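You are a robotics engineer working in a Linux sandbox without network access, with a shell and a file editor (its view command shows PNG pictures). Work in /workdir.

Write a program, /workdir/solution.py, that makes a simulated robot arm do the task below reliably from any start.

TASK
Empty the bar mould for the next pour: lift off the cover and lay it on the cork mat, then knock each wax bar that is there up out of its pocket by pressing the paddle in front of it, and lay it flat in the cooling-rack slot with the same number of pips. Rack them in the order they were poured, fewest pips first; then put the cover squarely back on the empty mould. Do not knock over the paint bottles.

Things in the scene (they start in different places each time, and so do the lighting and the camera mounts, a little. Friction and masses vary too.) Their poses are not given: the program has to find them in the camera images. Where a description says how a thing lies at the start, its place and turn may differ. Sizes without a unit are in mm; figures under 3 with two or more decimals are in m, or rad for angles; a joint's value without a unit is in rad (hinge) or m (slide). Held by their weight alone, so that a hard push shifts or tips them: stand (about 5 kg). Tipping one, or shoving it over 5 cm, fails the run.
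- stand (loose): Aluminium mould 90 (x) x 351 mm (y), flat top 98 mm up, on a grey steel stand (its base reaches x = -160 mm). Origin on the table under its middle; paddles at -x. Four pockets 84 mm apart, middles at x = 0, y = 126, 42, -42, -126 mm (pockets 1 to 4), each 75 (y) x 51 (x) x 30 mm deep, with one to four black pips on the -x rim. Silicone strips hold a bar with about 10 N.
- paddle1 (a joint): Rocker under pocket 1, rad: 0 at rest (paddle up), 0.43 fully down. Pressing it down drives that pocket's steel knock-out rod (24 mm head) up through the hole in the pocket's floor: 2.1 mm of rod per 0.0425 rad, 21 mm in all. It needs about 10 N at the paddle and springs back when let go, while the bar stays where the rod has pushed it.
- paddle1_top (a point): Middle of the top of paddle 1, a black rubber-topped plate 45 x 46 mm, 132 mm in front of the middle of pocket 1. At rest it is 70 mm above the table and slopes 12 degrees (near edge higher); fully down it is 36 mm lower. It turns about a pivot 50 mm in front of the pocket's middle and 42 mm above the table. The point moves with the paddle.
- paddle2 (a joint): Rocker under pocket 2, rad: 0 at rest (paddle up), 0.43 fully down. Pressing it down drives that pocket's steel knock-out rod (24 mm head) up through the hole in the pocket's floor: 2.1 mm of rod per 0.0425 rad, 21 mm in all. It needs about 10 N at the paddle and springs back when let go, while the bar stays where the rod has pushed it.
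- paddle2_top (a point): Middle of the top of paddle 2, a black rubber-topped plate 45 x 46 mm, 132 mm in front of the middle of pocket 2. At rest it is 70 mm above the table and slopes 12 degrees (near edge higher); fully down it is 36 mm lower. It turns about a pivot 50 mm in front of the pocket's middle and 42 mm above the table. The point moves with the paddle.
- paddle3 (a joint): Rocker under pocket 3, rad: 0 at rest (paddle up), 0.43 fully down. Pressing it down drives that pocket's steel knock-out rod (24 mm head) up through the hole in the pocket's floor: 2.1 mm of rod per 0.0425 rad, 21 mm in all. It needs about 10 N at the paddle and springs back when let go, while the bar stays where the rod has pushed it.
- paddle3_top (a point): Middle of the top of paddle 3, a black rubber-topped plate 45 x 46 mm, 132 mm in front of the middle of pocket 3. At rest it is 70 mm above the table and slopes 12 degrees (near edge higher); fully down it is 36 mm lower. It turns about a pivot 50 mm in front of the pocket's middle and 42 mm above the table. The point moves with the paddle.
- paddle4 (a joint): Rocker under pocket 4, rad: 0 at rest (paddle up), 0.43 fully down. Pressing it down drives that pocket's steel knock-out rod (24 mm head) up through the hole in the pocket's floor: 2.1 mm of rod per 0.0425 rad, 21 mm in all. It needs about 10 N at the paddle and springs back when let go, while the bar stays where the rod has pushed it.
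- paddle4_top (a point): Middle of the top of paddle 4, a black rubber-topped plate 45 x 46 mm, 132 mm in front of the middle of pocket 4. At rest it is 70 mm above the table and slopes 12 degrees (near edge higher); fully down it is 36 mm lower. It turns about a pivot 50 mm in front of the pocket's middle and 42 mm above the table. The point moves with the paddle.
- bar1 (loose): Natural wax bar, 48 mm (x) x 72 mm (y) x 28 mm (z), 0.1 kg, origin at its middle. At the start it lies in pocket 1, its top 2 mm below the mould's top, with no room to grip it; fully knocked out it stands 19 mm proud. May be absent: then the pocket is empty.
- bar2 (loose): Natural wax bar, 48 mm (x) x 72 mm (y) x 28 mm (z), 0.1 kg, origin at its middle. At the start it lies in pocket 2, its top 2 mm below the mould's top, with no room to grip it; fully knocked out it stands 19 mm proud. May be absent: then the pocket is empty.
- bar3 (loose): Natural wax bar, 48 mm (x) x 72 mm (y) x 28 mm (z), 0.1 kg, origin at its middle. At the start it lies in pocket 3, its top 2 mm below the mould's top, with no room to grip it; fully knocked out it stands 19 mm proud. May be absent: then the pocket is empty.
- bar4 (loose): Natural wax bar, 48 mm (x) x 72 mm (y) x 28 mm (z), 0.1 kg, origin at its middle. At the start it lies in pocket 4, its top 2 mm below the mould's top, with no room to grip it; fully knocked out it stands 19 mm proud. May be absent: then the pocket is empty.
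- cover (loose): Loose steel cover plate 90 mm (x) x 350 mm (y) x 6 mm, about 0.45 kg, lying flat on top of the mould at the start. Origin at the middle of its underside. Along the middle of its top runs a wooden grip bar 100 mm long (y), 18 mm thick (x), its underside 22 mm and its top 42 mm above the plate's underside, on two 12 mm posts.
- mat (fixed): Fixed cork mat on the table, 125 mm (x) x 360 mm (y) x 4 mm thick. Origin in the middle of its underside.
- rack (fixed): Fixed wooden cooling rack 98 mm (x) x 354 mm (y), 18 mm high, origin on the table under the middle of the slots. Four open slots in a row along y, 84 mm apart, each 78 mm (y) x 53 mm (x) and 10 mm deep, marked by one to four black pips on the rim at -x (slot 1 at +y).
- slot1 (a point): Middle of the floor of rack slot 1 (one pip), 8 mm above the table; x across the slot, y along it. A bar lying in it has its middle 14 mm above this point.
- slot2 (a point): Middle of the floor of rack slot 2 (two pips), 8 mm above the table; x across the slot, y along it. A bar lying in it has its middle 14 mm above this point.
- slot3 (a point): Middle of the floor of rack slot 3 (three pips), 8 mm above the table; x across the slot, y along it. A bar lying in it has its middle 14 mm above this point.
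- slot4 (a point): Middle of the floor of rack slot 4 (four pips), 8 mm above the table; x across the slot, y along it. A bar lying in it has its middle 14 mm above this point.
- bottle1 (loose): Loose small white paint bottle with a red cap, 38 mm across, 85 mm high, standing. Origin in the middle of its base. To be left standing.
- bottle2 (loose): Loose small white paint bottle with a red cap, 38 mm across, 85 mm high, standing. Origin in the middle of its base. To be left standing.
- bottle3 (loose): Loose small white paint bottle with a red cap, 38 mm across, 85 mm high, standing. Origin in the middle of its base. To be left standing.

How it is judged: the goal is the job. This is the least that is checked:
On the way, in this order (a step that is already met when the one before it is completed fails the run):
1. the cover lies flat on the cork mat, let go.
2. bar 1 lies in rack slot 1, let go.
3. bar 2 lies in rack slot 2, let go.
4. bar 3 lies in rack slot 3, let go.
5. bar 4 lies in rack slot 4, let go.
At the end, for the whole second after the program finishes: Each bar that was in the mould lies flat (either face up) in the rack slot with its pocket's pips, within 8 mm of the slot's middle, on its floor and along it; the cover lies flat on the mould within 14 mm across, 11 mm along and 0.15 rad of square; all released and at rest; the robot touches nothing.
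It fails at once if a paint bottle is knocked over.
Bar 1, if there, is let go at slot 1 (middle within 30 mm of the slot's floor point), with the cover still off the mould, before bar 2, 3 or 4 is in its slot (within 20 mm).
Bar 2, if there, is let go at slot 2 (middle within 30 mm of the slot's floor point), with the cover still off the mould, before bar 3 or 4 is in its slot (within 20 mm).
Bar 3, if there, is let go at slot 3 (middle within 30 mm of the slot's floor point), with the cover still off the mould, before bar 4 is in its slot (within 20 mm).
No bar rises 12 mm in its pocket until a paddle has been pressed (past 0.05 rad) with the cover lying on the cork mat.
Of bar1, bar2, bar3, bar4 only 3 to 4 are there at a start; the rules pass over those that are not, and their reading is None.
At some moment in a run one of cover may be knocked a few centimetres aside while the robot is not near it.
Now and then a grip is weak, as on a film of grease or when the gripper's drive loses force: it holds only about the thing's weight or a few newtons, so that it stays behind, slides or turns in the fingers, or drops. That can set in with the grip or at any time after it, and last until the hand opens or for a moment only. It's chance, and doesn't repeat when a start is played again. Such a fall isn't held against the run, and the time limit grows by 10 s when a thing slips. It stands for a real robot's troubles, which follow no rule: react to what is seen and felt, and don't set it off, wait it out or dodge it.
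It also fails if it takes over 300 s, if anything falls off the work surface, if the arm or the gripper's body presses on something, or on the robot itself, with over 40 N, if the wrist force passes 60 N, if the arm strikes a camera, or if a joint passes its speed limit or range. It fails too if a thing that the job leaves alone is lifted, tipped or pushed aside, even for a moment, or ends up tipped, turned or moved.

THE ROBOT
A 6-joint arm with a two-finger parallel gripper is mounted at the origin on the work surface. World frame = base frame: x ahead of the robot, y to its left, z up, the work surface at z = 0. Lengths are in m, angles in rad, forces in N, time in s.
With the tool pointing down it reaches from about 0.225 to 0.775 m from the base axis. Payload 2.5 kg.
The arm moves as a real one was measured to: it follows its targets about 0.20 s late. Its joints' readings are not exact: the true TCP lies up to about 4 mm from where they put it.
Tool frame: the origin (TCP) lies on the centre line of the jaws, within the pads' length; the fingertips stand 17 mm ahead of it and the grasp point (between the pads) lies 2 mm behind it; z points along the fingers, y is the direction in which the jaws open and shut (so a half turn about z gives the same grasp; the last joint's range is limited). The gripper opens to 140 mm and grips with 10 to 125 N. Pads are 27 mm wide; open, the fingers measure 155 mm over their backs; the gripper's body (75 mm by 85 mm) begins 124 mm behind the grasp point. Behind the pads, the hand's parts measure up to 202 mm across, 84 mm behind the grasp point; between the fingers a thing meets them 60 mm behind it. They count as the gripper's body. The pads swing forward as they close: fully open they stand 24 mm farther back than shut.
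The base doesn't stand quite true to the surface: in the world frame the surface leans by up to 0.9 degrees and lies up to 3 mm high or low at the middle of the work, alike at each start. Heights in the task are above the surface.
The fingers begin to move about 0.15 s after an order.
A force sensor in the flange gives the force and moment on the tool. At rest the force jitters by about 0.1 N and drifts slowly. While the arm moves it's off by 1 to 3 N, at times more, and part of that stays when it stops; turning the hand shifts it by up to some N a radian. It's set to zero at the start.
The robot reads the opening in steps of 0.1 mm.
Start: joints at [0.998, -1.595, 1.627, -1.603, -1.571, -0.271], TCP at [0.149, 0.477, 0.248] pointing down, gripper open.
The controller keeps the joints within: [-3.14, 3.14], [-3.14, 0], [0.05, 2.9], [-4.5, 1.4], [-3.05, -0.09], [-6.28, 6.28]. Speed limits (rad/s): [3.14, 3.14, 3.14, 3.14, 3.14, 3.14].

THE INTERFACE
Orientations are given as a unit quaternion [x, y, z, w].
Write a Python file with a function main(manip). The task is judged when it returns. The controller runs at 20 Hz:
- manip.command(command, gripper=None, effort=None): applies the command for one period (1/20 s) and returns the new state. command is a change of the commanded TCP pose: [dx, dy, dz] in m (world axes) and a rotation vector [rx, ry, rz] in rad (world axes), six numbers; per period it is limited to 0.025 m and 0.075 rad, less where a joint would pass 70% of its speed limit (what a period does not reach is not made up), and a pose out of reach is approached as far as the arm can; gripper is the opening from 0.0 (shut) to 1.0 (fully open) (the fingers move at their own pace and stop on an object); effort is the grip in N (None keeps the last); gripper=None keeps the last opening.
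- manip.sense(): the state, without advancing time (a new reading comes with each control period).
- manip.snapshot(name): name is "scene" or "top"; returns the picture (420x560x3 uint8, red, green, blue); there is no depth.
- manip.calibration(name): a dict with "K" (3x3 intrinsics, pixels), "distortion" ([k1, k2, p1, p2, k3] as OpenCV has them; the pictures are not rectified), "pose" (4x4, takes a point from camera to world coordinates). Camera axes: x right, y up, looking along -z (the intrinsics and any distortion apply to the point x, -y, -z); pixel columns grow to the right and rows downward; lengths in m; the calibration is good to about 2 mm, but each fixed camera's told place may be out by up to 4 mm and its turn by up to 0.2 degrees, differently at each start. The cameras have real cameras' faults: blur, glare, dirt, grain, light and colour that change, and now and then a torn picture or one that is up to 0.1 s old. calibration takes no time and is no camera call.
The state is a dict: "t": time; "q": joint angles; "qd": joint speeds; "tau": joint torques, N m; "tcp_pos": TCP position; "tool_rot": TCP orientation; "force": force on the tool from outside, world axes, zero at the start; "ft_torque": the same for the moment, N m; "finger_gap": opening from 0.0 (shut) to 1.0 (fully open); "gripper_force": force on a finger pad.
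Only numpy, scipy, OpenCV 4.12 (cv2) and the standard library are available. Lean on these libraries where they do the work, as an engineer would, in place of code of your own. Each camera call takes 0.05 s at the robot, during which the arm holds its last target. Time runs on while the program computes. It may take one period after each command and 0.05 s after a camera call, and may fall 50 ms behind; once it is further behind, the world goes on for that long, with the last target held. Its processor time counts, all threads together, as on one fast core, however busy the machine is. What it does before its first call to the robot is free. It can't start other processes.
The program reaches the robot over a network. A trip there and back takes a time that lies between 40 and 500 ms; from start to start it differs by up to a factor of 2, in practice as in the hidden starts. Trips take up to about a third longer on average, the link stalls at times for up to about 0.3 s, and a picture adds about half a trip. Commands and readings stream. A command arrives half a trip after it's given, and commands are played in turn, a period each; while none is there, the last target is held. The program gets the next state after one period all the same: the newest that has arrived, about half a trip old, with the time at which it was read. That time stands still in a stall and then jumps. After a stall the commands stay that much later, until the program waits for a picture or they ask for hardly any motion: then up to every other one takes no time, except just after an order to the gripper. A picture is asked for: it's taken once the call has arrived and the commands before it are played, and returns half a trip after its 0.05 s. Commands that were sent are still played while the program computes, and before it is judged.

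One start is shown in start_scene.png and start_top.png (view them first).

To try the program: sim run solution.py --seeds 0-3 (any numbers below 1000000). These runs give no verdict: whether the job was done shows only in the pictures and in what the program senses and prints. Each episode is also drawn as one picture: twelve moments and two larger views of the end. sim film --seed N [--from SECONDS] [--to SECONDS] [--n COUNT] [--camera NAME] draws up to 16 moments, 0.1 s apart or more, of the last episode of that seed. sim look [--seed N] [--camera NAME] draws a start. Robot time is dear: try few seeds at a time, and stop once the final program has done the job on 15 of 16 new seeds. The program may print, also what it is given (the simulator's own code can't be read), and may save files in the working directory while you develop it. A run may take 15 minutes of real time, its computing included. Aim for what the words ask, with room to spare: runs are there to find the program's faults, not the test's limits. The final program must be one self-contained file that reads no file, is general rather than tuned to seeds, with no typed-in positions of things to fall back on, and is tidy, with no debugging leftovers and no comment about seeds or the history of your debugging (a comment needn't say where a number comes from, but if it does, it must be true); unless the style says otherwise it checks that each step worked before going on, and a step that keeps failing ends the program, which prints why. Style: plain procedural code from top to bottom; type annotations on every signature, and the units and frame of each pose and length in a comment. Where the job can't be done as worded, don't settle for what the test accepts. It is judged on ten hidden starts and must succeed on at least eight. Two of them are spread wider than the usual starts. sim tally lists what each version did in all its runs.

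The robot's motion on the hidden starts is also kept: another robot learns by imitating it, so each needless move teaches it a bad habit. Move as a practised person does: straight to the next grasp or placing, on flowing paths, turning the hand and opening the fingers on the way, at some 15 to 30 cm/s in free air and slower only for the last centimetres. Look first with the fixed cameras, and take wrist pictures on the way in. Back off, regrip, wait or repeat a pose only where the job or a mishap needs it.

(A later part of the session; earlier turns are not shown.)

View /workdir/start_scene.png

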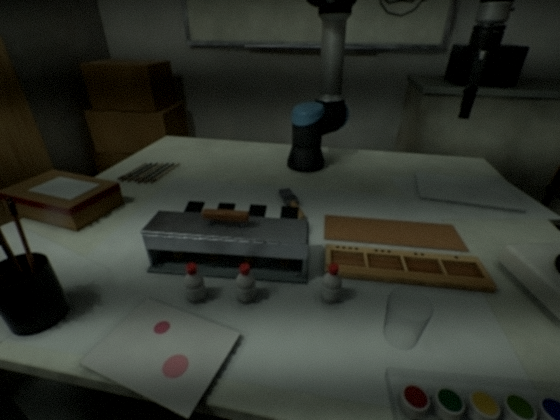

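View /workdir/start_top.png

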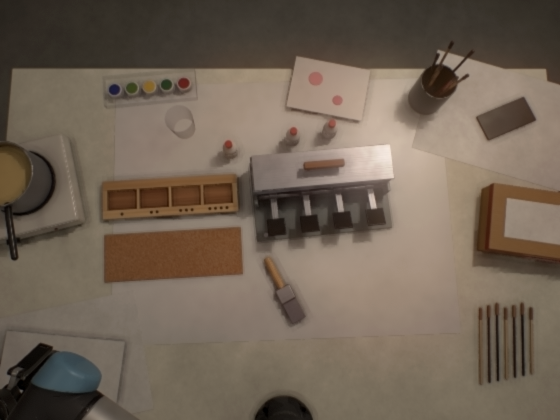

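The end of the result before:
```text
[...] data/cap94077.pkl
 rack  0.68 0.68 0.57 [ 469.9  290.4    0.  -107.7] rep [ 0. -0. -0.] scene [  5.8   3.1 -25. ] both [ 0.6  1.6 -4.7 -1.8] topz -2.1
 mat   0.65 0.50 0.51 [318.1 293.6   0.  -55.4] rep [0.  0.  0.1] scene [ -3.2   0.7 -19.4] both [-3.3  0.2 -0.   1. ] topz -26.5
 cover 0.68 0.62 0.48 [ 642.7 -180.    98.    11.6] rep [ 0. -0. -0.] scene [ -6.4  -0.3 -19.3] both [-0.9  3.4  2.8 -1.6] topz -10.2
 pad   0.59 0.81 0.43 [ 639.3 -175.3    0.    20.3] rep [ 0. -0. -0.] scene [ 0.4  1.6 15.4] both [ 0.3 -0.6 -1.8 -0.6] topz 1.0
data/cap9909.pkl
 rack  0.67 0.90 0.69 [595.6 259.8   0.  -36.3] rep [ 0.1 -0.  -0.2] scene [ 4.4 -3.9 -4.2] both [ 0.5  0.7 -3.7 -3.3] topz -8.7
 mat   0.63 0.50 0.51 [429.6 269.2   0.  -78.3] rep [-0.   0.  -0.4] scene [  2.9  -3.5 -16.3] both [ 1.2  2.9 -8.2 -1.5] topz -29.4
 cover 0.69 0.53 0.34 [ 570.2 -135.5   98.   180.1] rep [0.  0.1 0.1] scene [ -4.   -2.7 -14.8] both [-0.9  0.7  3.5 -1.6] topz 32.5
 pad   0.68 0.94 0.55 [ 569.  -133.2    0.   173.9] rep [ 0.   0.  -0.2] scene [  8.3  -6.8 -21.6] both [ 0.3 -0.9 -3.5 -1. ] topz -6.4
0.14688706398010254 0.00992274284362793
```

```bash
cd /workdir; cat dev/v0.py > dev/e1.py; cat >> dev/e1.py <<'E'
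import pickle
from scipy.spatial.transform import Rotation as Rot
def main(m):
    cal={n:m.calibration(n) for n in('top','scene')}; log=[]; pics=[]
    s=m.sense(); cur=np.array([*s['tcp_pos'],np.arctan2(*Rot.from_quat(s['tool_rot']).as_matrix()[[1,0],1])]); tag=['']
    def step(p,g=None,e=None):
        d=p-cur; s=m.command([*d[:3],0,0,d[3]],g,e); cur[:]=p; log.append((tag[0],cur.copy(),s)); return s
    def go(p,v=.2,g=None,e=None):
        a=cur.copy();p=np.array(p);n=int(max(np.linalg.norm(p[:3]-a[:3])/v,abs(p[3]-a[3])/.8)*1.5*20)+4
        for t in np.linspace(0,1,n+1)[1:]: step(a+(p-a)*(3*t*t-2*t**3),g,e)
    def wait(n,g=None,e=None):
        for _ in range(n): s=step(cur.copy(),g,e)
        return s
    def snap(nm): pics.append((nm,m.sense(),{n:m.snapshot(n) for n in cal})); return [(cal[n],feats(pics[-1][2][n])) for n in cal]
    def down(dist,lim,v=.01):
        f0=wait(10)['force'][2]
        for _ in range(int(dist/v*20)):
            s=step(cur-[0,0,v/20,0])
            if s['force'][2]-f0>lim:break
        wait(10)
    def at(pose,p): return np.array([*world(pose,p),pose[3]])
    V=snap('start');O={}
    for nm,M,z,z0 in(('rack',RACK,.018,0),('mat',MAT,.004,0),('cover',COVER,.135,.098),('pad',PADDLES,.07,0)):
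        _,x,y,a=search2(*V[0],M,z,np.arange(-.48,.5,.04)); O[nm]=fit(V[:1],[x,y,z0-.002-.011*y,a],M)[0]
    print(O)
    try:
        tag[0]='tocover';go(at(O['cover'],[0,0,.1]),g=.4);go(at(O['cover'],[0,0,.032]),.1);wait(6)
        tag[0]='close';wait(25,0,40);snap('gripcover')
        tag[0]='lift';go(cur+[0,0,.05,0],.1);wait(10);snap('liftcover');p=at(O['mat'],[0,0,.18]);go(p);go(at(O['mat'],[0,0,.048]));snap('overmat')
        tag[0]='matdown';down(.025,12);tag[0]='open';wait(15,.4);snap('onmat');go(cur+[0,0,.13,0])
        for k in (0,1):
            tag[0]='topad';go(at(O['pad'],[-.132,PY[k],.16]),g=0);go(at(O['pad'],[-.132,PY[k],.1]));snap('overpad')
            tag[0]='press%d'%k;down(.06,25,.015);snap('pressed');tag[0]='up';go(at(O['pad'],[-.132,PY[k],.16]))
            go(at(O['pad'],[0,PY[k],.16]),g=.5);snap('overbar');go(at(O['pad'],[0,PY[k],.119]),.08);wait(8)
            tag[0]='closebar%d'%k;s=wait(25,0,30);snap('gripbar')
            tag[0]='liftbar%d'%k;go(cur+[0,0,.05,0],.06);wait(6);tag[0]='carry';go(at(O['rack'],[0,PY[k],.165]));go(at(O['rack'],[0,PY[k],.052]));wait(6);snap('overslot')
            tag[0]='slot%d'%k;down(.025,8);snap('inslot');tag[0]='open';wait(15,.5);go(cur+[0,0,.13,0])
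        go([.35,0,.25,0]);wait(6);snap('end')
    finally:
        pickle.dump((cal,O,log,pics),open('/workdir/data/e1_%d.pkl'%(int(abs(cal['top']['pose'][0,3])*1e7)%100000),'wb'))
E
time sim run dev/e1.py --seeds 6; ls data/e1*
```

```text
seed 6: stopped at 18.22 s: the force at the wrist passed 60 N (18.22 s, 0.75 s of it while the program computed)
  peaks (forces smoothed over 0.04 s; joint_speed as a share of its limit): {'wrist_N': 61.49, 'joint_speed': 0.14}
  printed:
    {'rack': array([ 0.53101432, -0.27818591,  0.00108   , -0.05592224]), 'mat': array([ 0.36916097, -0.27734995,  0.001036  , -0.11781403]), 'cover': array([ 0.60333324,  0.15124523,  0.094328  , -0.06824175]), 'pad': array([ 0.59931329,  0.14864866, -0.003628  , -0.0461637 ])}
seed 6 drawn, picture: /workdir/pics/film_21_6.png
1 run
data/e1_90369.pkl

real	0m22.267s
user	0m0.021s
sys	0m0.008s
```

```bash
cd /workdir; cat > dev/pl.py <<'E'
import pickle,sys,numpy as np
np.set_printoptions(precision=2,suppress=True,linewidth=200)
cal,O,log,pics=pickle.load(open(sys.argv[1],'rb'))
st=int(sys.argv[2])
for i,(tag,c,s) in enumerate(log):
    if tag in sys.argv[3:] and i%st==0: print(f"{tag} {s['t']:.2f} z{c[2]*1e3:.1f}",(s['tcp_pos']-c[:3])*1e3,s['force'],s['ft_torque'],f"{s['finger_gap']*140:.1f} {s['gripper_force']:.1f}")
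E
python dev/pl.py data/e1_90369.pkl 4 tocover close lift;python dev/pl.py data/e1_90369.pkl 1 matdown | tail -32; python -c "import matplotlib"
```

View /workdir/pics/film_21_6.png

```text
tocover 0.95 z248.2 [-0.18  0.13  0.02] [ 0.04 -0.02 -0.03] [ 0.01 -0.01  0.  ] 140.1 0.0
tocover 1.29 z247.7 [-4.24  3.04  0.5 ] [ 0.07 -0.15  0.06] [-0.01  0.   -0.  ] 140.1 0.0
tocover 1.49 z246.6 [-12.32   8.84   1.46] [-0.71  0.33 -0.09] [ 0.02  0.02 -0.01] 113.5 0.0
tocover 1.69 z245.0 [-20.99  15.07   2.48] [-1.1   0.17 -0.39] [ 0.03  0.03 -0.  ] 63.5 0.0
tocover 1.90 z242.9 [-28.41  20.45   3.38] [-1.01  0.63 -0.19] [ 0.04  0.05 -0.02] 56.0 0.0
tocover 2.10 z240.5 [-35.22  25.39   4.18] [-1.24  0.79  0.12] [ 0.03  0.04 -0.01] 56.0 0.0
tocover 2.27 z237.6 [-43.52  31.43   5.19] [-0.34  0.39  0.21] [-0.    0.03 -0.01] 56.0 0.0
tocover 2.49 z234.5 [-46.94  33.98   5.6 ] [-0.45 -0.62  0.45] [ 0.    0.03 -0.02] 56.0 0.0
tocover 2.69 z231.2 [-51.02  37.02   6.12] [-1.23  0.69  0.25] [ 0.    0.04 -0.02] 56.0 0.0
tocover 2.88 z227.6 [-55.32  40.16   6.6 ] [-1.32  0.11 -0.57] [ 0.    0.03 -0.01] 56.0 0.0
tocover 3.09 z224.0 [-56.36  40.98   6.72] [-0.32  1.21  0.34] [ 0.01  0.03 -0.02] 56.0 0.0
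tocover 3.29 z220.3 [-57.6   41.92   6.88] [-1.23  0.23 -0.32] [ 0.01  0.04 -0.02] 56.0 0.0
tocover 3.48 z216.7 [-59.17  43.07   7.07] [-0.93  0.47  0.02] [0.02 0.03 0.  ] 56.0 0.0
tocover 3.69 z213.1 [-57.2   41.66   6.86] [-1.82  0.6   0.08] [ 0.02  0.04 -0.01] 56.0 0.0
tocover 3.89 z209.7 [-55.56  40.47   6.68] [-0.8   1.09 -0.02] [ 0.01  0.04 -0.01] 56.0 0.0
tocover 4.10 z206.4 [-51.73  37.68   6.24] [-1.34  0.02  0.12] [ 0.01  0.03 -0.02] 56.0 0.0
tocover 4.30 z203.4 [-48.23  35.1    5.83] [-1.52  1.19  0.66] [-0.    0.03 -0.03] 56.0 0.0
tocover 4.48 z200.8 [-45.95  33.39   5.56] [-1.07  0.34 -0.31] [ 0.01  0.04 -0.02] 56.0 0.0
tocover 4.70 z198.5 [-38.38  27.87   4.66] [-1.68  0.27  0.71] [ 0.    0.04 -0.01] 56.0 0.0
tocover 4.90 z196.6 [-32.05  23.25   3.89] [-1.28  1.09 -0.48] [ 0.01  0.04 -0.02] 56.0 0.0
tocover 5.10 z195.3 [-24.79  17.94   2.98] [-0.68 -0.2  -0.29] [-0.01  0.02 -0.03] 56.0 0.0
tocover 5.30 z194.5 [-16.55  11.97   1.98] [-1.47  0.69 -0.37] [-0.01  0.04 -0.02] 56.0 0.0
tocover 5.50 z194.0 [-7.55  5.45  1.25] [-1.17  0.34  0.72] [-0.02  0.02 -0.05] 56.0 0.0
tocover 5.69 z186.7 [-1.95  1.4   7.82] [-1.61  0.7   0.55] [ 0.01  0.03 -0.02] 56.0 0.0
tocover 5.89 z172.8 [-0.25  0.2  19.76] [-1.05  0.19  0.31] [ 0.01  0.03 -0.01] 56.0 0.0
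tocover 6.10 z156.1 [ 0.05  0.03 27.72] [-1.93  0.16  1.24] [-0.02  0.03 -0.02] 56.0 0.0
tocover 6.29 z140.3 [ 0.1   0.01 30.08] [-1.18  0.38  1.07] [-0.    0.04 -0.02] 56.0 0.0
tocover 6.49 z129.2 [ 0.1   0.01 24.91] [-1.47  0.87  0.23] [ 0.    0.03 -0.02] 56.0 0.0
tocover 6.70 z126.3 [ 0.04  0.   12.46] [-1.11  0.49 -0.16] [-0.02  0.02 -0.01] 56.0 0.0
tocover 6.90 z126.3 [-0.01 -0.01  3.14] [-1.37 -0.06  0.35] [-0.01  0.03 -0.02] 56.0 0.0
close 7.08 z126.3 [-0.03 -0.    0.58] [-1.7   0.41  0.46] [ 0.    0.04 -0.03] 56.0 0.0
close 7.29 z126.3 [-0.01  0.    0.07] [-1.44  0.29  0.69] [-0.01  0.03 -0.03] 29.5 0.0
close 7.50 z126.3 [0.19 0.01 0.36] [-1.69  0.11  3.6 ] [ 0.01  0.12 -0.12] 16.2 41.5
close 7.70 z126.3 [0.2  0.01 0.35] [-1.61  0.14  3.88] [ 0.02  0.11 -0.12] 16.2 41.5
close 7.90 z126.3 [0.19 0.01 0.35] [-1.6  -0.01  3.84] [ 0.01  0.12 -0.13] 16.2 41.5
close 8.08 z126.3 [0.2  0.02 0.35] [-1.6   0.14  3.7 ] [ 0.02  0.12 -0.12] 16.2 41.5
lift 8.66 z128.0 [ 0.2   0.01 -1.36] [-1.63  0.07  3.79] [ 0.02  0.12 -0.12] 16.2 41.5
lift 8.85 z139.3 [ -0.25  -0.02 -12.29] [-1.6  -0.02 -4.98] [-0.05  0.07 -0.04] 16.2 40.6
lift 9.05 z155.5 [ -0.37  -0.02 -21.21] [-1.18  0.04 -5.42] [ 0.    0.07 -0.01] 16.2 40.6
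lift 9.25 z170.0 [ -0.25  -0.02 -21.7 ] [-1.45 -0.35 -5.28] [-0.    0.05 -0.02] 16.2 40.6
lift 9.44 z176.3 [ -0.17  -0.02 -13.52] [-0.84  0.35 -5.21] [-0.01  0.05 -0.01] 16.2 40.6
lift 9.65 z176.3 [-0.16 -0.01 -3.3 ] [-0.98  0.47 -5.  ] [-0.    0.05 -0.01] 16.2 40.6
lift 9.81 z176.3 [-0.24 -0.01 -1.14] [-1.18  0.29 -5.01] [-0.01  0.06 -0.02] 16.2 40.6
lift 10.42 z176.3 [ 0.18  0.83 -0.54] [-1.42  0.44 -5.22] [-0.01  0.05 -0.02] 16.2 40.6
lift 10.61 z176.4 [ 3.46  6.86 -0.61] [-1.44  0.39 -5.24] [ 0.01  0.04 -0.02] 16.2 40.6
lift 10.82 z176.5 [ 9.14 17.25 -0.73] [-0.92  0.78 -4.94] [ 0.07  0.02 -0.01] 16.2 40.6
lift 11.01 z176.7 [15.12 28.18 -0.86] [-1.11  1.32 -4.68] [ 0.06 -0.   -0.01] 16.2 40.6
lift 11.21 z177.0 [20.24 37.43 -0.92] [-0.35  0.63 -4.66] [ 0.04 -0.    0.  ] 16.2 40.6
lift 11.41 z177.3 [24.6  45.25 -0.96] [-1.16  0.94 -4.63] [ 0.04 -0.   -0.03] 16.2 40.6
lift 11.62 z177.6 [27.65 50.65 -0.96] [-0.8   0.99 -4.1 ] [ 0.04  0.01 -0.  ] 16.2 40.6
lift 11.81 z177.9 [31.04 56.7  -0.98] [-0.83  0.39 -3.88] [ 0.01  0.02 -0.02] 16.2 40.6
lift 12.01 z178.3 [33.11 60.36 -0.99] [-1.32  0.19 -4.41] [0.02 0.03 0.01] 16.2 40.6
lift 12.19 z178.6 [35.87 65.29 -1.02] [-0.94  0.83 -4.48] [ 0.01  0.04 -0.02] 16.2 40.6
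lift 12.41 z179.0 [34.98 63.57 -0.99] [-1.37  0.94 -4.58] [0.03 0.04 0.01] 16.2 40.6
lift 12.62 z179.4 [35.4  64.47 -1.02] [-0.21 -0.72 -4.57] [ 0.03  0.03 -0.02] 16.2 40.6
lift 12.81 z179.7 [35.87 65.23 -1.05] [-1.84  0.66 -4.7 ] [ 0.01  0.05 -0.01] 16.2 40.6
lift 13.01 z180.0 [34.18 62.13 -1.03] [-1.52 -0.07 -5.51] [-0.01  0.04 -0.02] 16.2 40.6
lift 13.22 z180.3 [30.9  56.12 -0.94] [-0.31  0.79 -5.21] [-0.03  0.05 -0.  ] 16.2 40.6
lift 13.42 z180.6 [27.47 50.01 -0.92] [-1.88  0.23 -5.25] [-0.01  0.05  0.  ] 16.2 40.6
lift 13.62 z180.8 [23.25 42.43 -0.85] [-0.94  0.73 -5.45] [-0.01  0.06 -0.01] 16.2 40.6
lift 13.80 z180.9 [19.18 35.14 -0.77] [-0.63  0.07 -4.27] [-0.04  0.07 -0.01] 16.2 40.6
lift 14.01 z181.0 [12.77 23.57 -0.65] [-1.28  0.46 -5.14] [-0.05  0.06 -0.02] 16.2 40.6
lift 14.22 z180.3 [ 5.89 11.15  0.21] [-1.11  0.59 -4.27] [-0.05  0.07 -0.02] 16.2 40.6
lift 14.40 z165.0 [ 1.71  3.59 15.57] [-1.4   0.2  -4.91] [-0.06  0.06 -0.01] 16.2 40.6
lift 14.59 z136.2 [ 0.22  0.72 42.66] [-0.87  0.61 -3.71] [-0.02  0.06 -0.01] 16.2 40.6
lift 14.59 z102.2 [ 0.22  0.72 76.68] [-0.87  0.61 -3.71] [-0.02  0.06 -0.01] 16.2 40.6
lift 15.02 z71.3 [-0.01  0.03 72.76] [-1.55  0.17 -3.14] [-0.03  0.03 -0.01] 16.2 40.6
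lift 15.22 z51.9 [ 0.09 -0.12 64.67] [-0.34  0.52 -4.41] [-0.03  0.02 -0.01] 16.2 40.6
matdown 16.57 z47.0 [-0.21  0.28  1.61] [-0.87  0.21 -4.41] [-0.01  0.03 -0.02] 16.2 40.6
matdown 16.63 z46.5 [-0.21  0.27  1.92] [-0.76 -0.1  -4.5 ] [-0.02  0.03 -0.01] 16.2 40.6
matdown 16.68 z46.0 [-0.21  0.27  2.14] [-0.9   0.08 -4.37] [-0.01  0.03 -0.01] 16.2 40.6
matdown 16.72 z45.5 [-0.21  0.28  2.41] [-0.62 -0.22 -4.28] [-0.02  0.03 -0.03] 16.2 40.6
matdown 16.78 z45.0 [-0.21  0.28  2.36] [-0.77 -0.2  -4.61] [-0.02  0.02 -0.02] 16.2 40.6
matdown 16.83 z44.5 [-0.21  0.28  2.42] [-1.07  0.1  -4.46] [-0.02  0.05 -0.04] 16.2 40.6
matdown 16.88 z44.0 [-0.22  0.29  2.44] [-1.11 -0.05 -4.4 ] [-0.02  0.04 -0.03] 16.2 40.6
matdown 16.93 z43.5 [-0.21  0.28  2.55] [-0.86 -0.04 -4.29] [-0.03  0.02 -0.03] 16.2 40.6
matdown 16.98 z43.0 [-0.21  0.28  2.49] [-0.96  0.12 -4.58] [-0.01  0.04 -0.01] 16.2 40.6
matdown 17.03 z42.5 [-0.22  0.29  2.49] [-0.92 -0.29 -4.78] [-0.01  0.04 -0.02] 16.2 40.6
matdown 17.05 z42.0 [-0.22  0.29  2.82] [-1.01 -0.04 -4.47] [-0.01  0.03 -0.01] 16.2 40.6
matdown 17.05 z41.5 [-0.22  0.29  3.32] [-1.01 -0.04 -4.47] [-0.01  0.03 -0.01] 16.2 40.6
matdown 17.05 z41.0 [-0.22  0.29  3.82] [-1.01 -0.04 -4.47] [-0.01  0.03 -0.01] 16.2 40.6
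matdown 17.21 z40.5 [-0.22  0.29  2.77] [-1.31  0.31 -4.48] [-0.01  0.03 -0.04] 16.2 40.6
matdown 17.28 z40.0 [-0.23  0.31  2.73] [-1.38  0.29 -4.63] [-0.01  0.05 -0.01] 16.2 40.6
matdown 17.32 z39.5 [-0.23  0.31  3.03] [-1.29  0.53 -4.72] [-0.    0.03 -0.03] 16.2 40.6
matdown 17.38 z39.0 [-0.22  0.29  3.25] [-1.    0.48 -4.44] [-0.01  0.03  0.01] 16.2 40.6
matdown 17.43 z38.5 [-0.21  0.28  3.43] [-0.97  0.59 -4.64] [ 0.    0.04 -0.01] 16.2 40.6
matdown 17.47 z38.0 [-0.21  0.28  3.69] [-0.89  0.27 -4.64] [-0.01  0.05 -0.01] 16.2 40.6
matdown 17.53 z37.5 [-0.21  0.28  3.63] [-0.69  0.49 -4.55] [-0.01  0.04 -0.01] 16.2 40.6
matdown 17.58 z37.0 [-0.22  0.29  3.67] [-0.93  0.26 -4.86] [ 0.01  0.05 -0.02] 16.2 40.6
matdown 17.62 z36.5 [-0.22  0.29  3.79] [-1.23  0.58 -4.96] [-0.01  0.04 -0.02] 16.2 40.6
matdown 17.68 z36.0 [-0.22  0.29  3.73] [-1.13  0.57 -5.12] [ 0.01  0.03 -0.03] 16.2 40.6
matdown 17.73 z35.5 [-0.22  0.29  3.82] [-0.91  0.33 -4.7 ] [-0.    0.05 -0.01] 16.2 40.6
matdown 17.78 z35.0 [-0.22  0.29  3.75] [-0.85  0.48 -4.34] [-0.02  0.04 -0.03] 16.2 40.6
matdown 17.81 z34.5 [-0.22  0.29  4.  ] [-1.12  0.17 -4.58] [-0.01  0.05 -0.02] 16.2 40.6
matdown 17.88 z34.0 [-0.22  0.29  3.84] [-0.81  0.13 -4.35] [-0.02  0.07 -0.02] 16.2 40.6
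matdown 17.93 z33.5 [-0.2   0.27  3.86] [-0.97 -0.45 -3.28] [ 0.06  0.05 -0.02] 16.2 40.7
matdown 17.98 z33.0 [-0.16  0.21  4.06] [-6.42  6.44 15.71] [ 2.28  1.81 -0.02] 16.2 42.7
matdown 18.02 z33.0 [-0.11  0.16  3.98] [-8.14  8.46 23.45] [ 2.91  2.38 -0.  ] 16.4 43.5
matdown 18.07 z33.0 [ 0.07 -0.06  3.92] [-10.54  11.63  34.6 ] [ 4.03  3.26 -0.02] 16.4 44.6
matdown 18.13 z33.0 [ 0.23 -0.23  3.82] [-13.53  15.39  46.71] [ 5.29  4.26 -0.01] 16.4 45.9
Traceback (most recent call last):
  File "<string>", line 1, in <module>
    import matplotlib
ModuleNotFoundError: No module named 'matplotlib'
```

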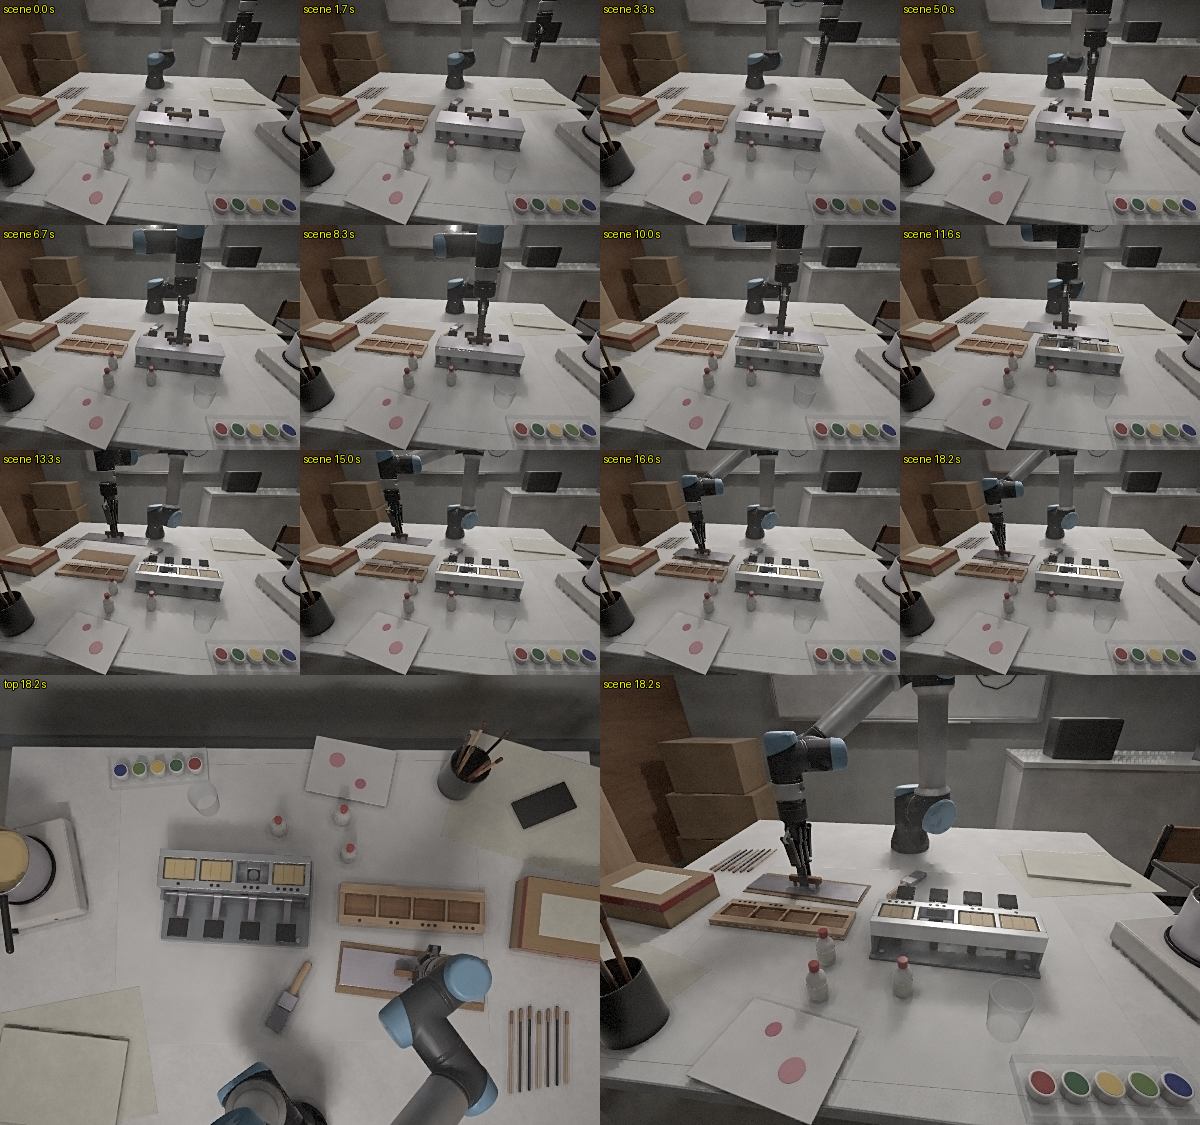

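```bash
cd /workdir; python - <<'E'
s=open('dev/e1.py').read()
s=s.replace("""            if s['force'][2]-f0>lim:break
        wait(10)""","""            if s['force'][2]-f0>lim:break
        wait(12)""")
s=s.replace("tag[0]='matdown';down(.025,12)","tag[0]='matdown';wait(4,0,10);down(.014,8)")
s=s.replace("down(.06,25,.015)","down(.04,99,.02);down(.012,17,.003)")
s=s.replace("tag[0]='slot%d'%k;down(.025,8)","tag[0]='slot%d'%k;wait(4,0,10);go(cur+[0,.006*k,0,0]);down(.025,5)")
open('dev/e1.py','w').write(s)
E
sim run dev/e1.py --seeds 6; python dev/pl.py data/e1_90369.pkl 2 matdown | tail -14;python dev/pl.py data/e1_90369.pkl 3 press0 closebar0 liftbar0 slot0; python dev/pl.py data/e1_90369.pkl 2 slot1 | tail -22
```

```text
seed 6: ran (86.36 s, 0.77 s of it while the program computed)
  peaks (forces smoothed over 0.04 s; joint_speed as a share of its limit): {'wrist_N': 52.39, 'joint_speed': 0.15}
  printed:
    {'rack': array([ 0.53101432, -0.27818591,  0.00108   , -0.05592224]), 'mat': array([ 0.36916097, -0.27734995,  0.001036  , -0.11781403]), 'cover': array([ 0.60333324,  0.15124523,  0.094328  , -0.06824175]), 'pad': array([ 0.59931329,  0.14864866, -0.003628  , -0.0461637 ])}
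seed 6 drawn, picture: /workdir/pics/film_22_6.png
1 run
matdown 17.31 z42.0 [-0.24  0.3   2.76] [-1.19  0.48 -4.49] [-0.01  0.05 -0.02] 16.2 40.6
matdown 17.42 z41.0 [-0.21  0.28  3.1 ] [-1.04  0.45 -4.67] [ 0.01  0.03 -0.01] 16.2 40.6
matdown 17.52 z40.0 [-0.22  0.28  3.3 ] [-0.95  0.38 -4.55] [-0.    0.03 -0.02] 16.2 40.6
matdown 17.62 z39.0 [-0.21  0.28  3.38] [-1.21  0.28 -4.94] [-0.    0.04 -0.03] 16.2 40.6
matdown 17.71 z38.0 [-0.22  0.29  3.49] [-0.88  0.43 -4.89] [ 0.    0.04 -0.02] 16.2 40.6
matdown 17.79 z37.0 [-0.22  0.29  3.67] [-1.02  0.26 -4.53] [ 0.    0.03 -0.04] 16.2 40.6
matdown 17.92 z36.0 [-0.22  0.29  3.42] [-0.95  0.02 -4.27] [-0.02  0.03 -0.01] 16.2 40.6
matdown 18.01 z35.0 [-0.22  0.29  3.51] [-1.14  0.21 -4.57] [-0.01  0.04 -0.02] 16.2 40.6
matdown 18.12 z35.0 [-0.21  0.28  2.43] [-1.07 -0.27 -3.88] [ 0.05  0.06 -0.01] 16.2 40.7
matdown 18.20 z35.0 [-0.14  0.19  2.  ] [-8.37  8.62 21.12] [ 2.95  2.39 -0.  ] 16.4 43.3
matdown 18.31 z35.0 [ 0.15 -0.13  1.87] [-11.53  12.59  37.99] [ 4.34  3.51 -0.03] 16.4 44.9
matdown 18.42 z35.0 [ 0.29 -0.3   1.82] [-13.28  14.71  45.17] [ 5.11  4.15 -0.  ] 16.4 45.7
matdown 18.52 z35.0 [ 0.35 -0.37  1.8 ] [-14.    15.37  47.4 ] [ 5.36  4.36 -0.01] 16.4 45.9
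matdown 18.60 z35.0 [ 0.36 -0.4   1.8 ] [-14.02  15.75  48.07] [ 5.44  4.42 -0.03] 16.4 46.0
press0 26.48 z96.4 [-0.03 -0.01  0.82] [-1.54  0.26  0.36] [-0.01  0.04 -0.03] 0.0 0.0
press0 26.64 z96.4 [-0.01 -0.    0.17] [-1.26  0.61  0.44] [ 0.    0.04 -0.04] 0.0 0.0
press0 26.80 z96.4 [-0.01 -0.    0.03] [-1.22  0.27  0.48] [-0.01  0.04 -0.02] 0.0 0.0
press0 26.93 z96.4 [-0.    0.    0.01] [-1.47  0.45  0.69] [-0.    0.03 -0.02] 0.0 0.0
press0 27.09 z93.4 [-0.  0.  3.] [-1.31  0.4   0.58] [-0.    0.04 -0.02] 0.0 0.0
press0 27.24 z90.4 [0.03 0.01 4.98] [-1.49  0.46  0.97] [-0.    0.02 -0.02] 0.0 0.0
press0 27.39 z87.4 [0.01 0.01 5.53] [-1.54  0.4   0.42] [-0.01  0.03 -0.03] 0.0 0.0
press0 27.55 z84.4 [0.01 0.   5.5 ] [-1.42  0.69  0.47] [-0.01  0.04 -0.02] 0.0 0.0
press0 27.70 z81.4 [0.   0.   5.52] [-1.65  0.59  0.25] [ 0.    0.05 -0.02] 0.0 0.0
press0 27.85 z78.4 [-0.   0.   5.6] [-1.84  0.37  0.29] [ 0.01  0.05 -0.02] 0.0 0.0
press0 28.00 z75.4 [0.01 0.01 5.71] [-2.97 -0.32  5.1 ] [-0.15  0.71 -0.02] 0.0 2.0
press0 28.14 z72.4 [-0.13  0.08  6.03] [-4.65 -0.03  5.89] [-0.14  1.09 -0.05] 0.0 2.1
press0 28.27 z69.4 [-0.18  0.11  6.37] [-5.02  0.52  5.44] [-0.05  1.21 -0.04] 0.0 2.2
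press0 28.44 z66.4 [-0.2   0.12  6.03] [-4.88  0.59  5.42] [-0.04  1.34 -0.04] 0.0 2.2
press0 28.59 z63.4 [-0.23  0.14  6.01] [-5.24  0.01  5.5 ] [-0.05  1.42 -0.05] 0.0 2.3
press0 28.74 z60.4 [-0.28  0.14  5.99] [-5.84  0.27  5.03] [-0.05  1.54 -0.06] 0.0 2.4
press0 28.89 z57.4 [-0.35  0.13  5.95] [-6.25  0.2   5.6 ] [-0.08  1.67 -0.07] 0.0 2.5
press0 29.03 z56.4 [-0.36  0.12  4.12] [-6.4  -0.03  5.75] [-0.13  1.74 -0.08] -0.0 2.7
press0 29.20 z56.4 [-0.42  0.1   1.24] [-6.84 -0.04  5.69] [-0.17  1.86 -0.06] -0.0 2.9
press0 29.35 z56.4 [-0.44  0.1   0.34] [-7.09  0.09  5.79] [-0.18  1.92 -0.07] -0.0 2.9
press0 29.50 z56.4 [-0.44  0.1   0.12] [-7.26 -0.1   6.1 ] [-0.21  1.95 -0.07] -0.0 2.9
press0 29.64 z56.4 [-0.44  0.09  0.07] [-6.92  0.02  5.9 ] [-0.19  1.94 -0.06] -0.0 2.9
press0 29.80 z56.4 [-0.44  0.09  0.06] [-7.05 -0.22  6.  ] [-0.19  1.96 -0.06] -0.0 2.9
press0 29.95 z56.4 [-0.44  0.09  0.06] [-6.86  0.02  5.92] [-0.18  1.93 -0.04] -0.0 2.9
press0 30.10 z56.2 [-0.44  0.09  0.21] [-7.01 -0.13  5.81] [-0.19  1.95 -0.06] -0.0 2.9
press0 30.23 z55.8 [-0.44  0.09  0.65] [-7.13 -0.    6.17] [-0.2   1.96 -0.06] -0.0 3.0
press0 30.39 z55.3 [-0.45  0.1   0.86] [-7.3  -0.35  6.09] [-0.2   1.96 -0.06] -0.0 2.9
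press0 30.55 z54.9 [-0.46  0.09  0.88] [-7.17 -0.38  6.13] [-0.21  1.97 -0.05] -0.0 3.0
press0 30.68 z54.4 [-0.47  0.09  0.94] [-7.41  0.05  6.17] [-0.22  2.   -0.06] -0.0 3.0
press0 30.84 z54.0 [-0.47  0.09  0.92] [-6.95 -0.05  5.87] [-0.23  1.99 -0.06] -0.0 3.0
press0 30.99 z53.5 [-0.48  0.08  0.91] [-7.33  0.03  6.2 ] [-0.25  2.02 -0.04] -0.0 3.0
press0 31.15 z53.1 [-0.48  0.08  0.97] [-7.28 -0.55  6.1 ] [-0.24  2.03 -0.06] -0.0 3.0
press0 31.29 z52.6 [-0.48  0.08  1.04] [-7.38 -0.14  6.02] [-0.25  2.03 -0.05] -0.0 3.0
press0 31.45 z52.2 [-0.48  0.07  1.03] [-7.55  0.05  6.3 ] [-0.25  2.03 -0.07] -0.0 3.0
press0 31.60 z51.7 [-0.49  0.07  1.03] [-7.77 -0.29  5.79] [-0.26  2.03 -0.05] -0.0 3.0
press0 31.75 z51.3 [-0.49  0.07  1.03] [-7.87 -0.29  5.91] [-0.26  2.03 -0.07] -0.0 3.0
press0 31.89 z50.8 [-0.48  0.07  1.06] [-7.71 -0.39  5.88] [-0.28  2.03 -0.06] -0.0 3.1
press0 32.05 z50.4 [-0.47  0.06  1.03] [-7.65 -0.18  5.98] [-0.26  2.   -0.06] -0.0 3.1
press0 32.20 z49.9 [-0.47  0.06  1.03] [-7.58 -0.32  6.09] [-0.3   2.   -0.05] -0.0 3.1
press0 32.33 z49.5 [-0.47  0.06  1.11] [-7.51 -0.5   6.28] [-0.32  1.97 -0.06] -0.0 3.1
press0 32.50 z49.0 [-0.46  0.05  1.04] [-7.31 -0.31  6.12] [-0.32  1.93 -0.05] -0.0 3.1
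press0 32.64 z48.6 [-0.45  0.05  1.07] [-7.19 -0.26  5.98] [-0.32  1.92 -0.04] -0.0 3.1
press0 32.78 z48.1 [-0.43  0.04  1.1 ] [-7.11 -0.25  5.94] [-0.33  1.88 -0.04] -0.0 3.1
press0 32.95 z47.7 [-0.42  0.04  1.06] [-6.85 -0.02  6.12] [-0.34  1.86 -0.04] -0.0 3.1
press0 33.10 z47.2 [-0.4   0.03  1.06] [-6.74 -0.3   5.84] [-0.34  1.83 -0.06] -0.0 3.1
press0 33.25 z46.8 [-0.39  0.03  1.07] [-7.04 -0.32  5.92] [-0.34  1.78 -0.04] -0.0 3.1
press0 33.40 z46.3 [-0.37  0.02  1.07] [-6.69 -0.4   6.11] [-0.35  1.74 -0.05] -0.0 3.1
press0 33.55 z45.9 [-0.36  0.02  1.08] [-6.4  -0.56  6.1 ] [-0.36  1.7  -0.04] -0.0 3.1
press0 33.70 z45.4 [-0.34  0.02  1.09] [-6.51 -0.61  6.15] [-0.39  1.65 -0.04] -0.0 3.1
press0 33.83 z45.0 [-0.32  0.02  1.15] [-6.23 -0.85  6.39] [-0.39  1.64 -0.05] -0.0 3.1
press0 34.00 z44.5 [-0.29  0.01  1.11] [-6.07 -0.67  6.7 ] [-0.41  1.55 -0.06] -0.0 3.1
press0 34.14 z44.4 [-0.27  0.    0.84] [-5.63 -0.61  6.38] [-0.42  1.5  -0.03] -0.0 3.1
press0 34.29 z44.4 [-0.25 -0.    0.42] [-5.36 -0.64  6.18] [-0.42  1.44 -0.03] -0.0 3.1
press0 34.44 z44.4 [-0.23 -0.    0.21] [-5.09 -0.62  6.1 ] [-0.42  1.43 -0.04] -0.0 3.1
press0 34.59 z44.4 [-0.22 -0.01  0.16] [-5.34 -0.71  6.13] [-0.41  1.42 -0.03] -0.0 3.1
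closebar0 39.09 z115.4 [-0.02 -0.01  0.19] [-1.76  0.61  0.51] [-0.    0.04 -0.03] 70.0 0.0
closebar0 39.26 z115.4 [-0.01  0.    0.04] [-1.82  0.54  0.66] [-0.01  0.04 -0.01] 70.0 0.0
closebar0 39.41 z115.4 [ 1.44 -0.05  0.84] [ 0.95 -0.06 -1.23] [ 0.09 -1.17  0.19] 46.2 32.2
closebar0 39.55 z115.4 [ 0.77 -0.02  0.56] [3.1  0.69 2.04] [ 0.09 -1.61  0.16] 46.2 32.5
closebar0 39.70 z115.4 [ 0.77 -0.02  0.56] [3.03 0.65 2.17] [ 0.09 -1.61  0.17] 46.2 32.5
closebar0 39.85 z115.4 [ 0.77 -0.02  0.56] [3.1  0.63 2.11] [ 0.09 -1.6   0.15] 46.2 32.5
closebar0 40.01 z115.4 [ 0.77 -0.01  0.56] [3.01 0.69 2.12] [ 0.09 -1.61  0.18] 46.2 32.5
closebar0 40.16 z115.4 [ 0.77 -0.02  0.56] [3.12 0.71 2.23] [ 0.09 -1.61  0.18] 46.2 32.5
closebar0 40.31 z115.4 [ 0.77 -0.02  0.56] [3.12 0.7  2.14] [ 0.09 -1.6   0.16] 46.2 32.5
liftbar0 40.75 z116.9 [ 0.77 -0.02 -0.94] [2.91 0.83 1.99] [ 0.07 -1.61  0.17] 46.2 32.5
liftbar0 40.96 z120.9 [ 0.7  -0.02 -4.88] [ 4.58  1.27 -2.3 ] [ 0.25 -2.12  0.19] 46.2 32.1
liftbar0 41.10 z126.8 [ 0.62 -0.12 -9.88] [ 4.92  0.53 -4.62] [ 0.05 -2.33  0.19] 46.2 32.0
liftbar0 41.26 z134.0 [  0.6   -0.21 -13.36] [ 5.09 -0.23 -4.46] [-0.09 -2.18  0.17] 46.2 32.0
liftbar0 41.40 z141.7 [  0.46  -0.18 -15.92] [ 1.75 -0.59 -2.4 ] [-0.16 -1.32  0.07] 46.2 32.2
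liftbar0 41.56 z149.2 [ -0.05  -0.02 -16.49] [-1.63  0.35 -1.36] [ 0.02  0.07 -0.03] 46.2 32.2
liftbar0 41.70 z156.1 [ -0.04  -0.01 -16.24] [-0.95  0.39 -1.15] [ 0.01  0.05 -0.01] 46.2 32.2
liftbar0 41.86 z161.4 [ -0.02  -0.01 -13.73] [-1.08  0.65 -1.46] [ 0.01  0.06 -0.03] 46.2 32.2
liftbar0 42.00 z164.7 [ -0.02  -0.01 -10.52] [-1.64 -0.01 -1.55] [ 0.03  0.05 -0.02] 46.2 32.2
liftbar0 42.14 z165.4 [-0.02 -0.01 -5.89] [-1.49  0.47 -0.99] [ 0.01  0.07 -0.03] 46.2 32.2
liftbar0 42.30 z165.4 [-0.02 -0.01 -1.99] [-1.35  0.54 -1.24] [-0.    0.06 -0.02] 46.2 32.2
slot0 47.61 z53.1 [-0.07  0.04 -0.05] [-1.21  0.37 -0.54] [ 0.    0.04 -0.03] 46.2 32.2
slot0 47.77 z53.1 [-0.07  0.04 -0.08] [-1.08  0.34 -0.32] [-0.    0.03 -0.02] 46.2 32.2
slot0 47.91 z53.1 [-0.07  0.03 -0.09] [-1.08  0.27 -0.52] [-0.01  0.02 -0.03] 46.2 32.2
slot0 47.93 z53.1 [-0.08  0.04 -0.09] [-1.01  0.39 -0.54] [-0.    0.03 -0.02] 46.2 32.2
slot0 48.21 z53.1 [-0.07  0.03 -0.09] [-1.07  0.36 -0.59] [-0.    0.04 -0.02] 46.2 32.2
slot0 48.37 z53.1 [-0.07  0.03 -0.09] [-1.16  0.25 -0.58] [ 0.    0.03 -0.02] 46.2 32.2
slot0 48.51 z51.6 [-0.07  0.03  1.41] [-1.    0.31 -0.3 ] [-0.    0.03 -0.03] 46.2 32.2
slot0 48.65 z50.1 [-0.06  0.02  2.56] [-1.26  0.59 -0.38] [ 0.01  0.04 -0.02] 46.2 32.2
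slot0 48.81 z48.6 [-0.07  0.03  2.83] [-1.5   0.15 -0.66] [ 0.    0.04 -0.03] 46.2 32.2
slot0 48.96 z47.1 [-0.07  0.03  2.91] [-1.07  0.25 -0.68] [-0.    0.05 -0.01] 46.2 32.2
slot0 49.11 z45.6 [-0.07  0.04  2.92] [-1.5   0.53 -0.82] [ 0.02  0.04 -0.02] 46.2 32.2
slot0 49.27 z44.1 [-0.08  0.04  2.83] [-1.38  0.46 -0.66] [ 0.02  0.06 -0.01] 46.2 32.2
slot0 49.40 z42.6 [-0.07  0.04  3.01] [-1.19  0.67 -0.92] [ 0.02  0.05 -0.01] 46.2 32.2
slot0 49.57 z41.1 [-0.07  0.03  2.84] [-1.22 -0.18 -0.72] [ 0.02  0.06 -0.03] 46.2 32.2
slot0 49.72 z39.6 [-0.07  0.04  2.84] [-1.46  0.13 -0.89] [-0.02  0.05 -0.01] 46.2 32.2
slot0 49.85 z38.1 [ 0.03 -0.05  3.3 ] [-4.7   2.44 12.39] [ 0.69  1.53 -0.04] 46.2 33.2
slot0 50.02 z38.1 [ 0.61 -0.35  3.02] [-9.89  5.08 34.29] [ 1.74  3.75 -0.05] 46.2 35.0
slot0 50.16 z38.1 [ 0.98 -0.54  2.9 ] [-12.18   6.57  43.93] [ 2.21  4.69 -0.03] 46.2 35.8
slot0 50.31 z38.1 [ 1.1  -0.6   2.87] [-12.81   6.78  46.44] [ 2.37  5.01 -0.05] 46.2 36.0
slot0 50.47 z38.1 [ 1.11 -0.6   2.86] [-13.29   7.22  47.18] [ 2.43  5.16 -0.04] 46.2 36.1
slot1 77.67 z53.1 [-0.08  0.05 -0.06] [-1.35  0.54 -0.93] [-0.    0.06 -0.02] 46.2 32.2
slot1 77.78 z53.1 [-0.07  0.04 -0.08] [-1.2   0.5  -0.67] [ 0.02  0.05 -0.02] 46.2 32.2
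slot1 77.88 z53.1 [-0.07 -2.96 -0.09] [-1.1   0.42 -0.61] [ 0.02  0.04 -0.01] 46.2 32.2
slot1 77.98 z53.1 [-0.05 -5.74 -0.1 ] [-1.32  0.2  -0.55] [-0.03  0.04 -0.01] 46.2 32.2
slot1 78.08 z53.1 [-0.08 -4.27 -0.11] [-1.51  0.12 -0.99] [-0.02  0.04 -0.02] 46.2 32.2
slot1 78.17 z53.1 [-0.07 -2.2  -0.1 ] [-1.22 -0.04 -1.04] [ 0.04  0.04 -0.04] 46.2 32.2
slot1 78.27 z53.1 [-0.07 -0.93 -0.1 ] [-1.3  -0.05 -0.79] [-0.    0.06 -0.04] 46.2 32.2
slot1 78.38 z53.1 [-0.07 -0.3  -0.09] [-1.2  -0.15 -1.08] [ 0.01  0.05 -0.02] 46.2 32.2
slot1 78.47 z53.1 [-0.07 -0.08 -0.1 ] [-1.12  0.01 -1.25] [ 0.01  0.05 -0.04] 46.2 32.2
slot1 78.58 z52.1 [-0.07  0.    0.9 ] [-1.17  0.01 -1.29] [ 0.01  0.05 -0.03] 46.2 32.2
slot1 78.68 z51.1 [-0.06  0.03  1.82] [-1.13 -0.2  -1.07] [-0.    0.05 -0.04] 46.2 32.2
slot1 78.78 z50.1 [-0.06  0.03  2.39] [-1.17  0.15 -1.03] [-0.    0.04 -0.03] 46.2 32.2
slot1 78.88 z49.1 [-0.06  0.04  2.61] [-1.53  0.   -0.63] [-0.    0.04 -0.02] 46.2 32.2
slot1 78.98 z48.1 [-0.07  0.05  2.62] [-0.96 -0.12 -0.41] [-0.01  0.05 -0.02] 46.2 32.2
slot1 79.08 z47.1 [-0.03 -0.07  2.82] [-2.95  0.08  5.58] [0.22 0.79 0.05] 46.2 32.7
slot1 79.17 z47.1 [ 0.05 -0.25  2.34] [-5.25  0.6  12.58] [0.54 1.64 0.1 ] 46.2 33.3
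slot1 79.28 z47.1 [ 0.21 -0.5   1.76] [-5.68 -0.78 15.65] [0.26 1.75 0.13] 46.2 33.6
slot1 79.38 z47.1 [ 0.23 -0.68  1.4 ] [-6.   -1.33 16.16] [0.1  1.87 0.15] 46.2 33.6
slot1 79.48 z47.1 [ 0.23 -0.76  1.25] [-6.56 -1.76 16.46] [0.03 1.94 0.14] 46.2 33.7
slot1 79.58 z47.1 [ 0.35 -0.75  1.21] [-5.46 -1.45 16.17] [0.04 1.57 0.1 ] 46.2 33.6
slot1 79.67 z47.1 [ 0.35 -0.76  1.21] [-5.44 -1.55 16.2 ] [0.06 1.62 0.1 ] 46.2 33.6
```

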